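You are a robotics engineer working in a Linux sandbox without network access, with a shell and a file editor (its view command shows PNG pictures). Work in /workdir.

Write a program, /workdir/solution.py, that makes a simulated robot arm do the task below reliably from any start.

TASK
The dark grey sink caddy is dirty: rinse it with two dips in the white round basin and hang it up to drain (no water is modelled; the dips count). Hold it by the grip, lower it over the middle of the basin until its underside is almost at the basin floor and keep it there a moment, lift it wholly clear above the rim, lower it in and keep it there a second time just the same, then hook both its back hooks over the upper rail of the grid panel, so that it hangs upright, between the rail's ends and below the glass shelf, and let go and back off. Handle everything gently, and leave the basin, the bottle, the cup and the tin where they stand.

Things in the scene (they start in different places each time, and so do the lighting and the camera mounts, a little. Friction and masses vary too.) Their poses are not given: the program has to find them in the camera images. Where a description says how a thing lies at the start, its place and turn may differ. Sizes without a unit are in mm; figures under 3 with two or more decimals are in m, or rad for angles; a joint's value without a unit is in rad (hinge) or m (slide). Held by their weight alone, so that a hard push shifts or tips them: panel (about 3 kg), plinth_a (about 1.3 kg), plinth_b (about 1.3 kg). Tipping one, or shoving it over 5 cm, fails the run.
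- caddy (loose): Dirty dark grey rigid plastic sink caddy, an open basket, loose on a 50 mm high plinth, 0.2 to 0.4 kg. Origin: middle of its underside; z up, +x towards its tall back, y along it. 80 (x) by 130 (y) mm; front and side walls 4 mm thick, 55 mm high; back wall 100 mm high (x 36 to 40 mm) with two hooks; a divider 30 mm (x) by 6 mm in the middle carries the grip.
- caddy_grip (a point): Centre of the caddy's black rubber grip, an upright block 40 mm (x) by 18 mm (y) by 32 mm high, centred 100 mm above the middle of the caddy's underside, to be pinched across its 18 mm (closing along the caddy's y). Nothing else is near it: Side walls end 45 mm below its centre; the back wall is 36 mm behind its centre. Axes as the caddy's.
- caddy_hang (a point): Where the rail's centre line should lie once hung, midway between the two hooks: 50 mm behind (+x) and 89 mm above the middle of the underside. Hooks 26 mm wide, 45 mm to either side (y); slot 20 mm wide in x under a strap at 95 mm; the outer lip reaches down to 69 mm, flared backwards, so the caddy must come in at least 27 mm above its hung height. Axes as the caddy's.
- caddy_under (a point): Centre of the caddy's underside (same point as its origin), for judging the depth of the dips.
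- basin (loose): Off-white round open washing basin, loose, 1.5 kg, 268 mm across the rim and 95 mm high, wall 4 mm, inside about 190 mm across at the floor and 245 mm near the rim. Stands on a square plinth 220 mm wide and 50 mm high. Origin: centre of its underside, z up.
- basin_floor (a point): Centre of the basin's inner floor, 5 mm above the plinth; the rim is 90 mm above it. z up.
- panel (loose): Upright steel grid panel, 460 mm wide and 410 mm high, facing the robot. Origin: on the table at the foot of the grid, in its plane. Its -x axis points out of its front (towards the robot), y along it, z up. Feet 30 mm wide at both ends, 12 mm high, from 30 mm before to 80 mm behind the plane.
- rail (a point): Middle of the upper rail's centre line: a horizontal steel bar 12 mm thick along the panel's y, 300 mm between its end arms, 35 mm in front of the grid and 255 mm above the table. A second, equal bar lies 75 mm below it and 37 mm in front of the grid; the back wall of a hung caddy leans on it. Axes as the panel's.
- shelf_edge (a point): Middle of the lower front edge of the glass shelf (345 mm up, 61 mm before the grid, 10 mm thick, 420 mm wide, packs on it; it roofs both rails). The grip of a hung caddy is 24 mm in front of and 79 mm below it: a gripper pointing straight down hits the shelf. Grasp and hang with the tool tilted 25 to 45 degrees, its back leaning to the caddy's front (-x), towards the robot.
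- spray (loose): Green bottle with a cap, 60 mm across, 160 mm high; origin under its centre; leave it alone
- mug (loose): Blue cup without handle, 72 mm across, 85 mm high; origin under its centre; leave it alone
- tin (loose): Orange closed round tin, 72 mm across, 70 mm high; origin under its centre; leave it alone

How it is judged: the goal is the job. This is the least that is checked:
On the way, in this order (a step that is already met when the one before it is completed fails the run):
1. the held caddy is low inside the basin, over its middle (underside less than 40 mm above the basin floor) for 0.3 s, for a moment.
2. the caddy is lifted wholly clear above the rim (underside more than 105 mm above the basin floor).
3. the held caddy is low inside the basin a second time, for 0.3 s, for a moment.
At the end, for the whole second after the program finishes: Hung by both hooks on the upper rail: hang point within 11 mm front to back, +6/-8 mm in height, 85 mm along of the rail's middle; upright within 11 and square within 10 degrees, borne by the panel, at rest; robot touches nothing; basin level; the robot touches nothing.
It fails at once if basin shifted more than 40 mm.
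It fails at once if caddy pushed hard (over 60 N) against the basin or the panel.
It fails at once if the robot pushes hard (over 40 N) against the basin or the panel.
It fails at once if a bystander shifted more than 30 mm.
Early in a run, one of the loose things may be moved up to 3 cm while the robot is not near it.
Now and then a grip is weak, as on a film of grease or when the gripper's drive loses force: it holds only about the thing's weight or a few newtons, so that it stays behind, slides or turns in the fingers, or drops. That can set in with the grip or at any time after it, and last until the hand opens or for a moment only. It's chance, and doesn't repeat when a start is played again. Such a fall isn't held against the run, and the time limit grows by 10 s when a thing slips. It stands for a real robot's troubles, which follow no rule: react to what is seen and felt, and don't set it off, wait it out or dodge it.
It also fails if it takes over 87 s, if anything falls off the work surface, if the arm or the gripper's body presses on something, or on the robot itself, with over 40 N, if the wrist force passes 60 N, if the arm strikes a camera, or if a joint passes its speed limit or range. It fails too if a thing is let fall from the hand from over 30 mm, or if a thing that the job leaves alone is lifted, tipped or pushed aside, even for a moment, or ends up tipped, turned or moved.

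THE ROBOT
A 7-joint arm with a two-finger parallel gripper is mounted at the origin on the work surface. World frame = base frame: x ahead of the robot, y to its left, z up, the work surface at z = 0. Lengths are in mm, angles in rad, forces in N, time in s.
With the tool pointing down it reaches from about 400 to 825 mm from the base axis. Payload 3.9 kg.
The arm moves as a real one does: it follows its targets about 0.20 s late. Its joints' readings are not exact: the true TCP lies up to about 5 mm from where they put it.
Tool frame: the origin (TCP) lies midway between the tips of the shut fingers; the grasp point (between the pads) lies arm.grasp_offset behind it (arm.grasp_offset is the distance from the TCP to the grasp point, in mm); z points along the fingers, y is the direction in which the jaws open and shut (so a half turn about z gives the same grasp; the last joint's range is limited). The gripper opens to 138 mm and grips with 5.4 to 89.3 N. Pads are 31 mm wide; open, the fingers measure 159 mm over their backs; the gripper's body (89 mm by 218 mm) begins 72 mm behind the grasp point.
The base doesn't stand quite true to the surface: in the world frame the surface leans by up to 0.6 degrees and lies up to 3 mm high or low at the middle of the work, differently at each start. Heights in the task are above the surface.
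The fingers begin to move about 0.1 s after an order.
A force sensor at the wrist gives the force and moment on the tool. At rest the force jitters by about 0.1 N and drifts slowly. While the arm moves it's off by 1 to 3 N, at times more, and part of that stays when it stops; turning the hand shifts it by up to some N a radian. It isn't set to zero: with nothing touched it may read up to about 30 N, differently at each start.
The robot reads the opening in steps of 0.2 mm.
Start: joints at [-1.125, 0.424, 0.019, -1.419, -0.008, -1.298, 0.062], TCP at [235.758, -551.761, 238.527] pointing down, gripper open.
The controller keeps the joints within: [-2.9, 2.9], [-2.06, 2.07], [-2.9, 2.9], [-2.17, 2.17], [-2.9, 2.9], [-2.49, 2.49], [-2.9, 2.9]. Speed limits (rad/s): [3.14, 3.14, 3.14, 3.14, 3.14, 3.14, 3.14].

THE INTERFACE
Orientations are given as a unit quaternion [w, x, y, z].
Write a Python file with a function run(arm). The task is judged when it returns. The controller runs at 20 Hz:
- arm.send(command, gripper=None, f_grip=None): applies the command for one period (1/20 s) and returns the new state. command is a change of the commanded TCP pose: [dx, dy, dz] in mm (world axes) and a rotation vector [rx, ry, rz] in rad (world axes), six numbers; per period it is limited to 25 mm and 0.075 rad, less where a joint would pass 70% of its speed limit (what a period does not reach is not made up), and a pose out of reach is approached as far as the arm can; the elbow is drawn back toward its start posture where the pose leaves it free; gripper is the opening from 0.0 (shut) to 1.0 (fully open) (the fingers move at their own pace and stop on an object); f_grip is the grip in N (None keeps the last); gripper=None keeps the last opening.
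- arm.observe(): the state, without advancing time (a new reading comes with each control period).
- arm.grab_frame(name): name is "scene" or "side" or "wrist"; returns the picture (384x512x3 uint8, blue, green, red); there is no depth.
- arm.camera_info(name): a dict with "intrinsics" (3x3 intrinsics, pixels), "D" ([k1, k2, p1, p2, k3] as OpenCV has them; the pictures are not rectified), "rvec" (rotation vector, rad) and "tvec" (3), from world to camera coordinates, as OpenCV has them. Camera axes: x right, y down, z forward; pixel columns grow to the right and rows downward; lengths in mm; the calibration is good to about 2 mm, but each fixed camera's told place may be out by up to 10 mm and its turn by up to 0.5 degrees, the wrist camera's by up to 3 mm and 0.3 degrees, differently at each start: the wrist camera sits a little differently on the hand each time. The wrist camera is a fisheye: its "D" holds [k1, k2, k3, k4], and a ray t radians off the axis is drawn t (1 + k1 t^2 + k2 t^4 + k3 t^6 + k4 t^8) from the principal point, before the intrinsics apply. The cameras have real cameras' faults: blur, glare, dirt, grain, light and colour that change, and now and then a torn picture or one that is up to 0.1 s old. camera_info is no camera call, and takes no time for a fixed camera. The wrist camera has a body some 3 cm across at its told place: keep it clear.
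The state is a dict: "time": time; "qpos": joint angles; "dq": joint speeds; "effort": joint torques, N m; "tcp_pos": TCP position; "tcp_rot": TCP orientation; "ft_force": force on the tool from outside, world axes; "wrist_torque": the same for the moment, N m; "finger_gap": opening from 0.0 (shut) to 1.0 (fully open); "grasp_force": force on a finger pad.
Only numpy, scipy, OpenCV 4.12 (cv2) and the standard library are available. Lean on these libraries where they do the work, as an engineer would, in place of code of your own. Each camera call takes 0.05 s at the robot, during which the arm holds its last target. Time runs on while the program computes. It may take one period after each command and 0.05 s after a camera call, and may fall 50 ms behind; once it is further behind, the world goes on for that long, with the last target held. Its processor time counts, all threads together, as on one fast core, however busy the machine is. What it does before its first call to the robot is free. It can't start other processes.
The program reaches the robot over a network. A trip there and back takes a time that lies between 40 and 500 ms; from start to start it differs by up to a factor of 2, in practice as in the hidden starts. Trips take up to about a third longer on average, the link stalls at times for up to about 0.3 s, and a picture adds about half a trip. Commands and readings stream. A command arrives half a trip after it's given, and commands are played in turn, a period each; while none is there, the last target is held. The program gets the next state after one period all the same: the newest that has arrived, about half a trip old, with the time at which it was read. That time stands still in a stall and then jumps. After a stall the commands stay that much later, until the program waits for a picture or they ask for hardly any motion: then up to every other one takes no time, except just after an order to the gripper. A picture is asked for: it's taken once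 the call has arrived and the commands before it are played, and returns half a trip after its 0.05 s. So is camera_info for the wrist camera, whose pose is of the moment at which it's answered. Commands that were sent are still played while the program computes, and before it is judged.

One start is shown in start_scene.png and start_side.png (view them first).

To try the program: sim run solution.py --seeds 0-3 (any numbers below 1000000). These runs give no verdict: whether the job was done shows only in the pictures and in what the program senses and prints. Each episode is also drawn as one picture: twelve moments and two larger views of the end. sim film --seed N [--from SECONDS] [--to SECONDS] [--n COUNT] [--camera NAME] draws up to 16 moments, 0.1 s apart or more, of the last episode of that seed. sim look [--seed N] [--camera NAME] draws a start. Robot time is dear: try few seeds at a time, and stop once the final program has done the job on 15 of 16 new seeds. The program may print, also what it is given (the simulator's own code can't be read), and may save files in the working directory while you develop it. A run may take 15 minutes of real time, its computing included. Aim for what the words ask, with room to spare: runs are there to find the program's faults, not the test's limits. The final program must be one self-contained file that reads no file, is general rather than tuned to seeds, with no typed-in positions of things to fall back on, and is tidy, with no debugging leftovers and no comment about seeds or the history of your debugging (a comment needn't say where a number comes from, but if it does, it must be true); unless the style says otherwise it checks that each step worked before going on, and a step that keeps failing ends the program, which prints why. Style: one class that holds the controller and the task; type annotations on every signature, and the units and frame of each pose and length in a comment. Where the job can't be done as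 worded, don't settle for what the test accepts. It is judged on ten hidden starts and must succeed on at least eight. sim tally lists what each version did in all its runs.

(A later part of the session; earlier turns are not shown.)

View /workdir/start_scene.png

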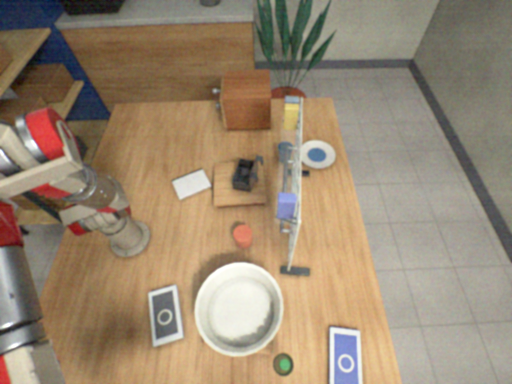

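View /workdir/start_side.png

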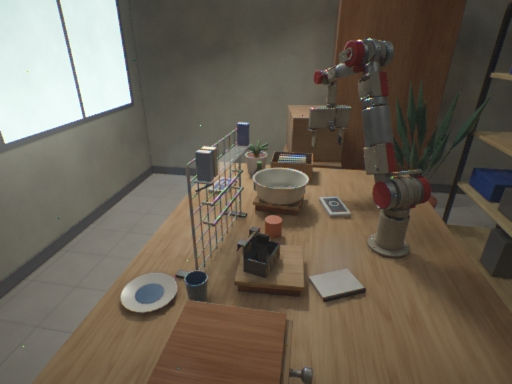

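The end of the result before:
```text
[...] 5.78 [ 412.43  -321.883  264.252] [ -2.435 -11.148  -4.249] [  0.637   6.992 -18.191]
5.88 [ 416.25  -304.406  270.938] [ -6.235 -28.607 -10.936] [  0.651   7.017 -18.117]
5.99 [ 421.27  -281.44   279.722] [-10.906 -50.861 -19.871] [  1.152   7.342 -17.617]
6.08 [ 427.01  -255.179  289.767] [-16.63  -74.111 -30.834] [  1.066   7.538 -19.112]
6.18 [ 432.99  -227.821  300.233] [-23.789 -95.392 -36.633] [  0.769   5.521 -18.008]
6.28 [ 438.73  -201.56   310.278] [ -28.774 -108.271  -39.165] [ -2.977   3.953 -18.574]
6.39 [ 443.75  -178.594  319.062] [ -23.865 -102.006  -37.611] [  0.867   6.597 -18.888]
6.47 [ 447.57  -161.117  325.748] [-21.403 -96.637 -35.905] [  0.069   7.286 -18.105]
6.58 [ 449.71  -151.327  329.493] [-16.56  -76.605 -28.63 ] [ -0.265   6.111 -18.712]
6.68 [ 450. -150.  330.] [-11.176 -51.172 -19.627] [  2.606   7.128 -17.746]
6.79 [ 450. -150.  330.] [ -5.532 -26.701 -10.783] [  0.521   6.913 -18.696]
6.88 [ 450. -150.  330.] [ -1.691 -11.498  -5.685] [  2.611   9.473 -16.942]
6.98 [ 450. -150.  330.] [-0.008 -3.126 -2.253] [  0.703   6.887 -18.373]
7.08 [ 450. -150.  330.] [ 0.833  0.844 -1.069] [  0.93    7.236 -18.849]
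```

```bash
cd /workdir; cat > grab.py <<'E'
import pickle,glob
def run(arm):
    d={n:(arm.grab_frame(n),arm.camera_info(n)) for n in ('scene','side')}
    print(arm.observe()['time'],arm.observe()['tcp_pos'])
    import hashlib
    pickle.dump(d,open('d/fix_%s.pkl'%hashlib.md5(d['scene'][0].tobytes()).hexdigest()[:6],'wb'))
E
sim run grab.py --seeds 1-11 | grep -A1 printed | grep -v -e printed -e '--'; python3 -c "
import pickle,cv2,numpy as np,glob
log,sh=pickle.load(open('d/p1.pkl','rb'))
pickle.dump({s[0]:(s[1],s[2]) for s in sh[:2]},open('d/fix_0.pkl','wb'))
a=sh[3][1][120:290,150:320];b=sh[2][1][100:270,70:240]
cv2.imwrite('m.png',cv2.resize(np.hstack([a,b]),None,fx=5,fy=5,interpolation=cv2.INTER_CUBIC))
D=[pickle.load(open(f,'rb')) for f in sorted(glob.glob('d/fix_*'))]
ims=[np.hstack([d['scene'][0][64:,130:390],d['side'][0][64:,110:370]]) for d in D]
cv2.imwrite('m2.png',np.vstack([np.hstack(ims[i:i+3]) for i in (0,3,6,9)]))"
```

View /workdir/m.png

View /workdir/m2.png

```text
    0.625 [ 236.67875813 -548.74375277  234.83065567]
    0.575 [ 241.41476185 -546.54271509  229.36984162]
    0.3917 [ 241.46961697 -546.54601931  234.85530728]
    0.45 [ 236.56467994 -548.38798149  234.82298532]
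    0.45 [ 240.61084634 -545.08760179  234.88546816]
    0.575 [ 236.69434687 -548.63733436  229.33229195]
    0.6667 [ 240.9821914  -545.60901825  234.82233341]
    0.4 [ 236.7780728  -548.62878239  234.82110401]
    0.4917 [ 236.71596932 -548.68036601  234.82800036]
    0.6167 [ 237.81915618 -552.10537348  232.29852256]
    0.4917 [ 240.04984523 -547.42196028  234.86311702]
```

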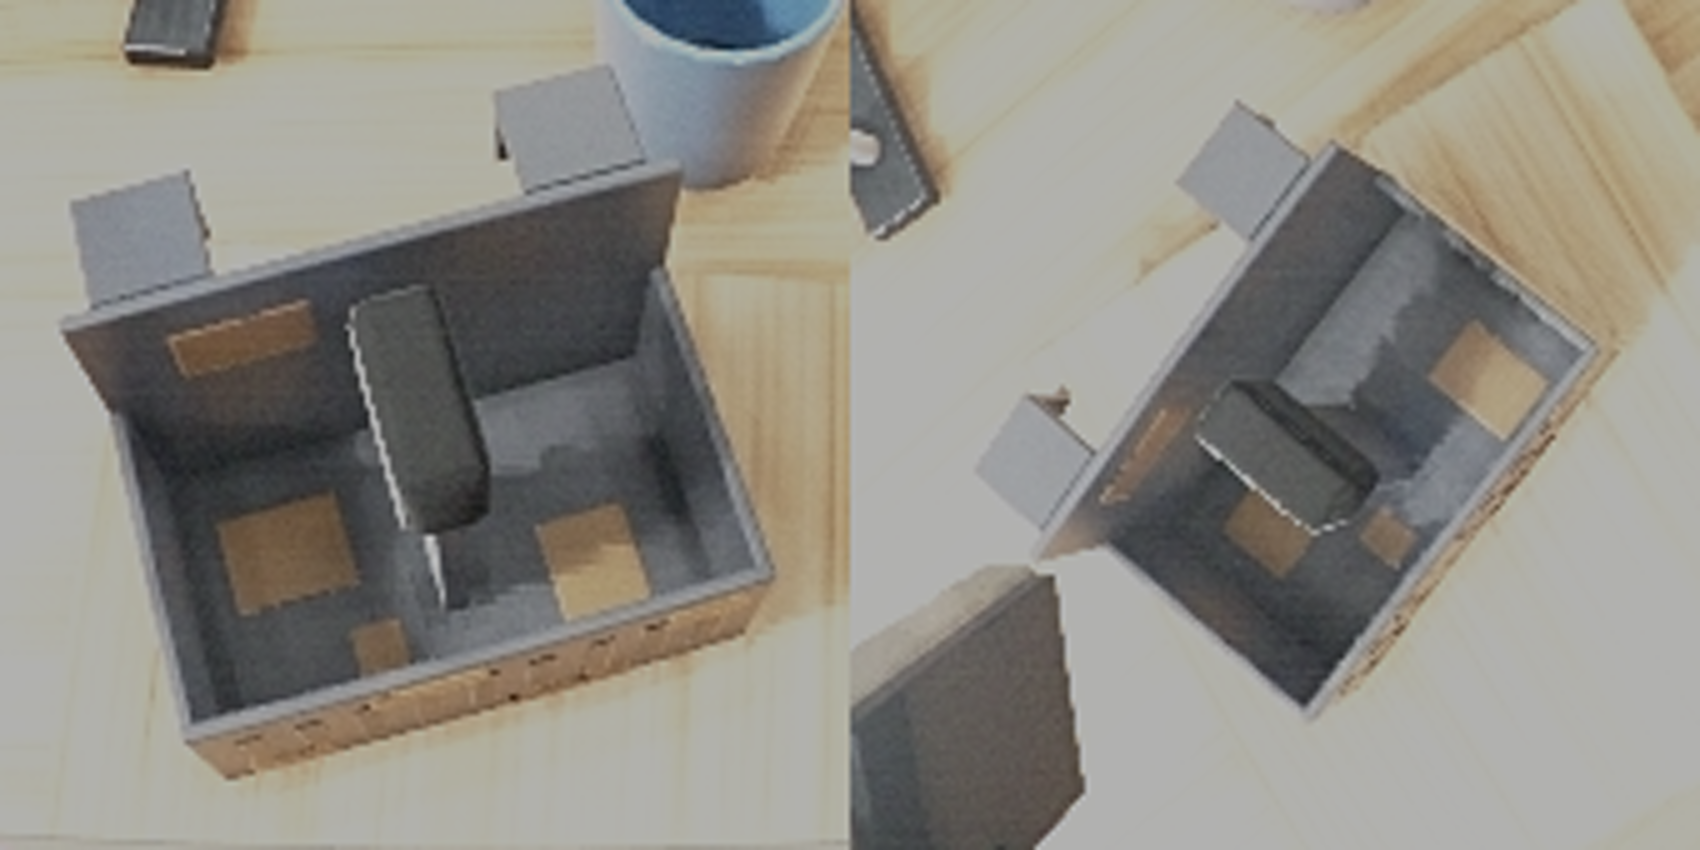

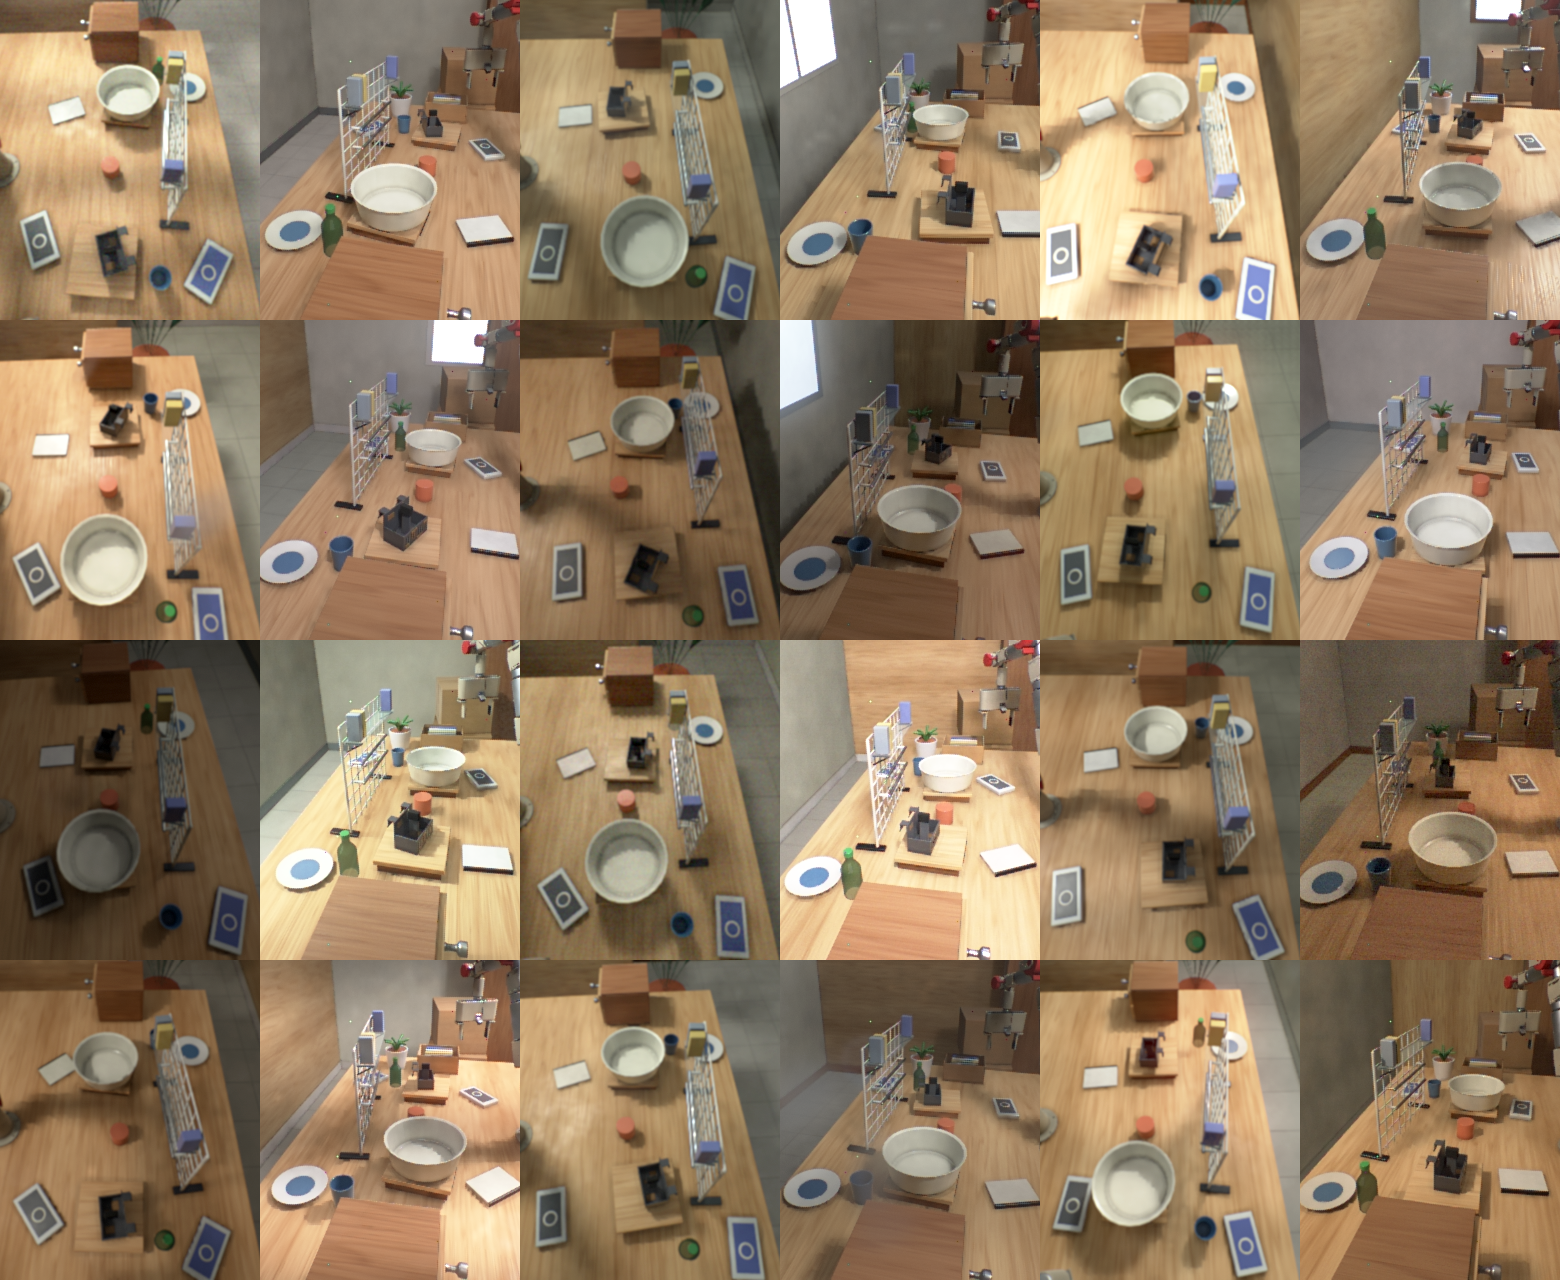

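```bash
cd /workdir; cat > vis.py <<'E'
from __future__ import annotations

import itertools
from types import SimpleNamespace
from typing import Any, Callable, Sequence

import cv2
import numpy as np
from scipy.optimize import least_squares
from scipy.spatial.transform import Rotation

Array = np.ndarray
View = SimpleNamespace
Edges = tuple[Array, Array]  # points (mm) and unit tangents, in a thing's own frame
Model = Callable[[Array], Edges]  # camera position (mm, the thing's frame) -> edges it sees

# Solids are lists of boxes, each (low corner, high corner) in mm in the thing's own frame.
CADDY_BOXES = np.array([
    [(-40, -65, 0), (40, 65, 4)],  # floor
    [(-40, -65, 0), (-36, 65, 55)],  # front wall
    [(36, -65, 0), (40, 65, 100)],  # back wall
    [(-40, -65, 0), (40, -61, 55)],  # side walls
    [(-40, 61, 0), (40, 65, 55)],
    [(-15, -3, 0), (15, 3, 84)],  # divider
    [(-20, -9, 84), (20, 9, 116)],  # grip
    [(40, -58, 95), (64, -32, 99)],  # hook straps
    [(40, 32, 95), (64, 58, 99)],
    [(60, -58, 78), (64, -32, 95)],  # hook lips, without their flare
    [(60, 32, 78), (64, 58, 95)],
], float)
FOOT_BOXES = np.array([[(-30, -240, 0), (80, -210, 12)], [(-30, 210, 0), (80, 240, 12)]], float)
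# The panel's round bars: two ends and a radius, mm, panel frame.
PANEL_BARS = [
    ((-35, -150, 255), (-35, 150, 255), 6),
    ((-37, -150, 180), (-37, 150, 180), 6),
    ((0, -225, 20), (0, -225, 400), 5),
    ((0, 225, 20), (0, 225, 400), 5),
    ((0, -225, 405), (0, 225, 405), 4),
]
RIM_RADIUS, RIM_HEIGHT = 134.0, 95.0


def pose(position: Sequence[float] = (0, 0, 0), yaw: float = 0.0, pitch: float = 0.0) -> Array:
    """A 4x4 pose from a position (mm), a turn about z and then one about the new y (rad)."""
    result = np.eye(4)
    result[:3, :3] = Rotation.from_euler("ZY", [yaw, pitch]).as_matrix()
    result[:3, 3] = position
    return result


def nudged(start: Array, step: Array) -> Array:
    """A pose after a step [mm, mm, mm, rad, rad, rad] in its own frame."""
    change = np.eye(4)
    change[:3, :3] = cv2.Rodrigues(np.asarray(step[3:], float))[0]
    change[:3, 3] = step[:3]
    return start @ change


def step_between(start: Array, end: Array) -> Array:
    """The step [mm, mm, mm, rad, rad, rad], in the frame of start, that leads to end."""
    change = np.linalg.inv(start) @ end
    return np.r_[change[:3, 3], Rotation.from_matrix(change[:3, :3]).as_rotvec()]


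def apply(transform: Array, points: Array) -> Array:
    """Points (mm) carried through a 4x4 pose or a 3x4 camera matrix."""
    return points @ transform[:3, :3].T + transform[:3, 3]


def project(camera: Array, points: Array) -> Array:
    """Pixels of points (mm) under a 3x4 camera matrix; points behind it land far outside."""
    image = apply(camera, points)
    return image[..., :2] / np.maximum(image[..., 2:], 1e-3)


def box_edges(boxes: Array, spacing: float) -> Edges:
    """Samples, `spacing` mm apart, on the true creases of a union of boxes."""
    points, tangents = [], []
    for box, axis in itertools.product(boxes, range(3)):
        along, first, second = np.roll(np.eye(3), -axis, 0)
        count = max(1, round((box[1] - box[0]) @ along / spacing))
        run = np.linspace(*box[:, axis], 2 * count + 1)[1::2, None] * along
        around = np.array([a * first + b * second for a in (-.3, .3) for b in (-.3, .3)])
        for a, b in itertools.product(box @ first, box @ second):
            line = run + a * first + b * second
            probes = (line[:, None] + around)[:, :, None]
            filled = ((probes > boxes[:, 0]) & (probes < boxes[:, 1])).all(3).any(2).sum(1)
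            points.append(line[filled % 2 == 1])
            tangents.append(np.tile(along, (len(points[-1]), 1)))
    return np.vstack(points), np.vstack(tangents)


def unhidden(edges: Edges, boxes: Array, eye: Array) -> Edges:
    """The edge samples that no box hides from a camera at `eye` (mm, the boxes' frame)."""
    points, tangents = edges
    ray = (eye - points + 1e-6)[:, None]
    low, high = (boxes[:, 0] + .1 - points[:, None]) / ray, (boxes[:, 1] - .1 - points[:, None]) / ray
    enter, leave = np.minimum(low, high).max(2), np.maximum(low, high).min(2)
    seen = ~((enter < leave) & (leave > 0)).any(1)
    return points[seen], tangents[seen]


CADDY_EDGES = box_edges(CADDY_BOXES, 6.0)
FOOT_EDGES = box_edges(FOOT_BOXES, 12.0)


def caddy_model(eye: Array) -> Edges:
    return unhidden(CADDY_EDGES, CADDY_BOXES, eye)


def basin_model(eye: Array) -> Edges:
    angle = np.linspace(0, 2 * np.pi, 120, endpoint=False)
    ring = np.c_[np.cos(angle), np.sin(angle), 0 * angle]
    return ring * RIM_RADIUS + (0, 0, RIM_HEIGHT), np.cross((0, 0, 1), ring)


def panel_model(eye: Array) -> Edges:
    parts = [unhidden(FOOT_EDGES, FOOT_BOXES, eye)]
    for start, end, radius in PANEL_BARS:
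        axis = np.linspace(start, end, 36)
        along = (axis[1] - axis[0]) / np.linalg.norm(axis[1] - axis[0])
        side = np.cross(along, eye - axis[0])
        side *= radius / np.linalg.norm(side)
        parts += [(axis + sign * side, np.tile(along, (len(axis), 1))) for sign in (-1, 1)]
    return np.vstack([p for p, _ in parts]), np.vstack([t for _, t in parts])


def make_lens(info: dict[str, Any], fisheye: bool) -> SimpleNamespace:
    """Maps that turn a camera's pictures into those of a pinhole camera."""
    matrix, distortion = np.array(info["intrinsics"], float), np.array(info["D"], float)
    pinhole, size = matrix.copy(), (512, 384)
    if fisheye:
        pinhole[:2, 2], size = (352, 260), (704, 400)
    rectify = cv2.fisheye.initUndistortRectifyMap if fisheye else cv2.initUndistortRectifyMap
    maps = rectify(matrix, distortion, np.eye(3), pinhole, size, cv2.CV_32FC1)
    valid = (maps[0] > 3) & (maps[0] < 508) & (maps[1] > 3) & (maps[1] < 380)
    return SimpleNamespace(pinhole=pinhole, maps=maps, valid=valid.astype(np.uint8))


def camera_pose(info: dict[str, Any]) -> Array:
    """A camera's pose in the world (mm)."""
    return np.linalg.inv(nudged(np.eye(4), np.r_[np.ravel(info["tvec"]), np.ravel(info["rvec"])]))


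def make_view(picture: Array, lens: SimpleNamespace, camera: Array,
              blockers: Sequence[tuple[Array, Array]] = ()) -> View:
    """Prepares a picture taken from `camera` (world, mm); blockers (pose, boxes) are masked out."""
    matrix = lens.pinhole @ np.linalg.inv(camera)[:3]
    valid = lens.valid.copy()
    for where, boxes in blockers:
        for box in boxes:
            corners = project(matrix @ where, np.array(list(itertools.product(*box.T))))
            cv2.fillConvexPoly(valid, cv2.convexHull(corners.clip(-9999, 9999).astype(np.int32)), 0)
    valid = cv2.erode(valid, np.ones((7, 7), np.uint8)).astype(np.float32)
    colour = cv2.remap(picture, *lens.maps, cv2.INTER_LINEAR, borderMode=cv2.BORDER_REPLICATE)
    colour = cv2.GaussianBlur(colour.astype(np.float32), (0, 0), 0.7)
    usable = valid[::4, ::4] > 0
    tone = cv2.log(colour + np.float32(0.3 * np.median(colour[::4, ::4][usable]) + 1))
    gx, gy = (cv2.Sobel(tone, cv2.CV_32F, *order, scale=1 / 8) for order in ((1, 0), (0, 1)))
    xx, yy, xy = (cv2.transform(a * b, np.ones((1, 3))) for a, b in ((gx, gx), (gy, gy), (gx, gy)))
    grain = max(2.5 * float(np.sqrt(np.median((xx + yy)[::4, ::4][usable]))), 0.025)
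    gain = valid / (xx + yy + np.float32(grain ** 2))
    return View(matrix=matrix, eye=camera[:3, 3], valid=valid, colour=colour, grain=grain,
                gradient=(gx, gy), field=cv2.merge([(xx - yy) * gain, 2 * xy * gain]), blurred={})


def sample(image: Array, pixels: Array) -> Array:
    """Bilinear samples of an image at an array (rows, columns, 2) of pixels; zero outside."""
    return cv2.remap(image, pixels.astype(np.float32, copy=False), None, cv2.INTER_LINEAR)


def outline(view: View, model: Model, where: Array) -> tuple[Array, Array, Array]:
    """A model's visible edge points (mm, own frame) with their pixels and image normals."""
    points, tangents = model(apply(np.linalg.inv(where), view.eye))
    pixels = project(view.matrix @ where, points)
    along = project(view.matrix @ where, points + tangents) - pixels
    along /= np.linalg.norm(along, axis=1, keepdims=True) + 1e-9
    return points, pixels, along[:, ::-1] * (1, -1)


def shifted_pixels(view: View, where: Array, points: Array, shifts: Array) -> Array:
    """Pixels (shift, point, 2) of a thing's points (mm, own frame) under world shifts (mm)."""
    base = apply(view.matrix @ where, points).astype(np.float32)
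    moved = (shifts @ view.matrix[:, :3].T).astype(np.float32)
    u, v, depth = (moved[:, i, None] + base[:, i] for i in range(3))
    depth = np.maximum(depth, 1e-3)
    return cv2.merge([u / depth, v / depth])


def edge_scores(view: View, model: Model, where: Array, shifts: Array, blur: float) -> Array:
    """How well a model's edges line up with the picture's, for each world shift (mm)."""
    if blur not in view.blurred:
        view.blurred[blur] = cv2.GaussianBlur(view.field, (0, 0), blur)
    points, _, normals = outline(view, model, where)
    thin = slice(None, None, max(1, len(points) // 110))
    nx, ny = normals[thin].T
    found = sample(view.blurred[blur], shifted_pixels(view, where, points[thin], shifts))
    return found.reshape(len(shifts), -1) @ np.c_[nx * nx - ny * ny, 2 * nx * ny].ravel().astype(np.float32) / len(nx)


def grid(half_x: float, half_y: float, step: float, heights: Sequence[float] = (0,)) -> Array:
    """Shifts (mm) on a level grid about zero."""
    xs, ys = (np.arange(-(half // step), half // step + 1) * step for half in (half_x, half_y))
    return np.stack(np.meshgrid(xs, ys, heights), -1).reshape(-1, 3)


def match_edges(view: View, model: Model, where: Array, reach: int) -> SimpleNamespace:
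    """For each visible model point, the picture's edge within `reach` pixels along its normal."""
    points, pixels, normals = outline(view, model, where)
    offsets = np.arange(-reach - 1, reach + 2, dtype=float)
    probes = pixels[:, None] + offsets[:, None] * normals[:, None]
    keep = sample(view.valid, probes).min(1) > 0.99
    gx, gy = (sample(g, probes) for g in view.gradient)
    nx, ny = normals.T[:, :, None, None]
    across = np.linalg.norm(gx * nx + gy * ny, axis=2) / view.grain
    aslant = np.linalg.norm(gy * nx - gx * ny, axis=2) / view.grain
    before, here, after = across[:, :-2], across[:, 1:-1], across[:, 2:]
    peak = (here > before) & (here >= after) & (here > 0.7) & (here > 2 * aslant[:, 1:-1])
    merit = peak * np.sqrt(here) * np.exp(-0.5 * (offsets[1:-1] / (0.7 * reach)) ** 2)
    best = np.arange(len(points)), merit.argmax(1)
    bend = np.minimum(before[best] - 2 * here[best] + after[best], -1e-6)
    offset = offsets[1:-1][best[1]] + 0.5 * (before[best] - after[best]) / bend
    hit = keep & peak[best]
    return SimpleNamespace(points=points[hit], normals=normals[hit], offset=offset[hit],
                           pixels=pixels[hit] + offset[hit, None] * normals[hit],
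                           weight=np.minimum(here[best][hit] / 2, 1), tried=int(keep.sum()))


def refine(views: Sequence[View], model: Model, start: Array, slack: Array,
           reaches: Sequence[int] = (5, 3, 2), prior: Array | None = None) -> tuple[Array, float]:
    """Fits a pose (world, mm) to the pictures' edges; also returns the share of edges confirmed.

    slack says how far [mm, mm, mm, rad, rad, rad] the pose may be expected to lie from prior.
    """
    prior = start if prior is None else prior
    step = step_between(prior, start)
    for reach in reaches:
        matches = [match_edges(view, model, nudged(prior, step), reach) for view in views]

        def residuals(scaled: Array) -> Array:
            where = nudged(prior, scaled * slack)
            misses = [((project(view.matrix @ where, m.points) - m.pixels) * m.normals).sum(1)
                      for view, m in zip(views, matches)]
            return np.concatenate(misses + [scaled])

        weight = np.concatenate([m.weight for m in matches] + [np.full(6, 3.0)])
        scale = np.concatenate([np.full(len(weight) - 6, (0.3 * reach) ** 2), np.full(6, 1e4)])

        def cauchy(square: Array) -> Array:
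            ratio = 1 + square / scale
            return weight * np.array([scale * np.log(ratio), 1 / ratio, 0 * ratio])

        step = slack * least_squares(residuals, step / slack, loss=cauchy, max_nfev=5).x
    where = nudged(prior, step)
    matches = [match_edges(view, model, where, 2) for view in views]
    confirmed = sum(m.weight[np.abs(m.offset) < 1.2].sum() for m in matches)
    return where, confirmed / max(sum(m.tried for m in matches), 60)
E
cat > dbg.py <<'E'
import pickle,numpy as np,cv2,time
np.set_printoptions(precision=2,suppress=True,linewidth=160)
def draw(V,view,items,z=2,crop=None,gain=True):
    im=view.colour.copy()
    if gain: im=im*(230/np.percentile(im,98))
    im=(im*(0.6+0.4*view.valid[...,None])).clip(0,255).astype(np.uint8)
    im=cv2.resize(im,None,fx=z,fy=z,interpolation=cv2.INTER_CUBIC)
    for (model,where),col in zip(items,[(0,0,255),(0,200,0),(255,0,0),(255,0,255)]*3):
        _,px,_=V.outline(view,model,where)
        for p in px:
            if np.abs(p).max()<3000: cv2.circle(im,tuple(np.round(((p+.5)*z-.5)*8).astype(int)),8,col,-1,cv2.LINE_AA,3)
    if crop is not None:
        x,y,w,h=[int(c*z) for c in crop]; im=cv2.getRectSubPix(im,(w,h),(x,y))
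    return im
def show(p):
    from scipy.spatial.transform import Rotation as R
    return np.r_[p[:3,3],R.from_matrix(p[:3,:3]).as_euler('ZYX',degrees=True)]
def tile(ims,n,f='m.png'):
    h=max(i.shape[0] for i in ims);w=max(i.shape[1] for i in ims)
    ims=[cv2.copyMakeBorder(i,0,h-i.shape[0],0,w-i.shape[1],0) for i in ims]
    while len(ims)%n: ims.append(ims[0]*0)
    cv2.imwrite(f,np.vstack([np.hstack(ims[i:i+n]) for i in range(0,len(ims),n)]))
E
cat > t1.py <<'E'
from dbg import *
import vis as V
from vis import *
log,sh=pickle.load(open('d/p1.pkl','rb'))
lens=make_lens(sh[2][2],True)
def tp(s):
    T=np.eye(4);T[:3,:3]=Rotation.from_quat(s['tcp_rot'],scalar_first=True).as_matrix();T[:3,3]=s['tcp_pos'];return T
HB=np.array([[(-45,-109,-150),(45,109,-83)],[(-16,69,-84),(16,80,0)],[(-16,-80,-84),(16,-69,0)]],float)
t=time.time();W=[make_view(s[1],lens,camera_pose(s[2]),[(tp(s[3]),HB)]) for s in sh[2:10]];print((time.time()-t)/8,[w.grain for w in W])
def search(views,model,c,yaws,sh,blur):
    best=(-9,)
    for y in yaws:
        w=pose(c,y);s=sum(edge_scores(v,model,w,sh,blur) for v in views);i=s.argmax()
        if s[i]>best[0]:best=(s[i],pose(c+sh[i],y))
    print('search',best[0],show(best[1]));return best[1]
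sl=np.array([20,20,8,.015,.015,.2])
t=time.time();c=search(W[1:2],caddy_model,np.array([472,-333,50.]),np.radians(np.arange(-40,41,5)),grid(50,50,4),2.5);print(time.time()-t)
t=time.time();c1,q=refine(W[1:2],caddy_model,c,sl);print(show(c1),q,time.time()-t)
c0,q=refine(W[0:1],caddy_model,c1,sl);print(show(c0),q)
t=time.time();p=search(W[2:6],panel_model,np.array([690,0,0.]),np.radians(np.arange(-16,17,2)),grid(50,70,5),2.5);print(time.time()-t)
p,q=refine(W[2:6],panel_model,p,sl);print(show(p),q)
ps=[]
for w in W[2:]:
    pp,q=refine([w],panel_model,p,sl);print(show(pp),q);ps.append(pp)
b=search(W[6:7],basin_model,np.array([532,294,50.]),[0],grid(50,50,3),2.5)
for w in W[7:5:-1]:
    bb,q=refine([w],basin_model,b,sl);print(show(bb),q)
tile([draw(V,W[1],[(caddy_model,c1)],4,(330,270,220,200)),draw(V,W[0],[(caddy_model,c0)],4,(250,250,220,200))],2)
tile([draw(V,W[i],[(panel_model,p),(basin_model,bb)],1.4) for i in (2,3,4,5,6,7)],2,'m2.png')
E
python3 t1.py
```

View /workdir/m.png

View /workdir/m2.png

```text
0.012567907571792603 [0.025, 0.025, 0.025, 0.025, 0.025, 0.025, 0.028064032085239887, 0.025]
search 0.12317158 [ 468. -329.   50.   15.    0.    0.]
0.026010513305664062
[ 468. -329.   50.   15.    0.    0.] 0.536702887646148 0.008042573928833008
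[ 468. -329.   50.   15.    0.    0.] 0.4305057941410629
search 0.79031265 [695. -20.   0.  -6.   0.   0.]
0.0926365852355957
[695. -20.   0.  -6.   0.   0.] 0.5022214234312151
[695. -20.   0.  -6.   0.   0.] 0.5723841168958627
[695. -20.   0.  -6.   0.   0.] 0.5400109052866412
[695. -20.   0.  -6.   0.  -0.] 0.4377597106595917
[695. -20.   0.  -6.   0.   0.] 0.4572191352043432
[695. -20.   0.  -6.   0.   0.] 0.3095557382750564
[695. -20.   0.  -6.   0.   0.] 0.2717699356045792
search 0.2585967 [529. 306.  50.   0.   0.   0.]
[526.47 303.31  51.17  -0.     0.     0.07] 0.4364466368972641
[526.72 303.62  52.82  -0.     0.05   0.09] 0.9215323338462273
```

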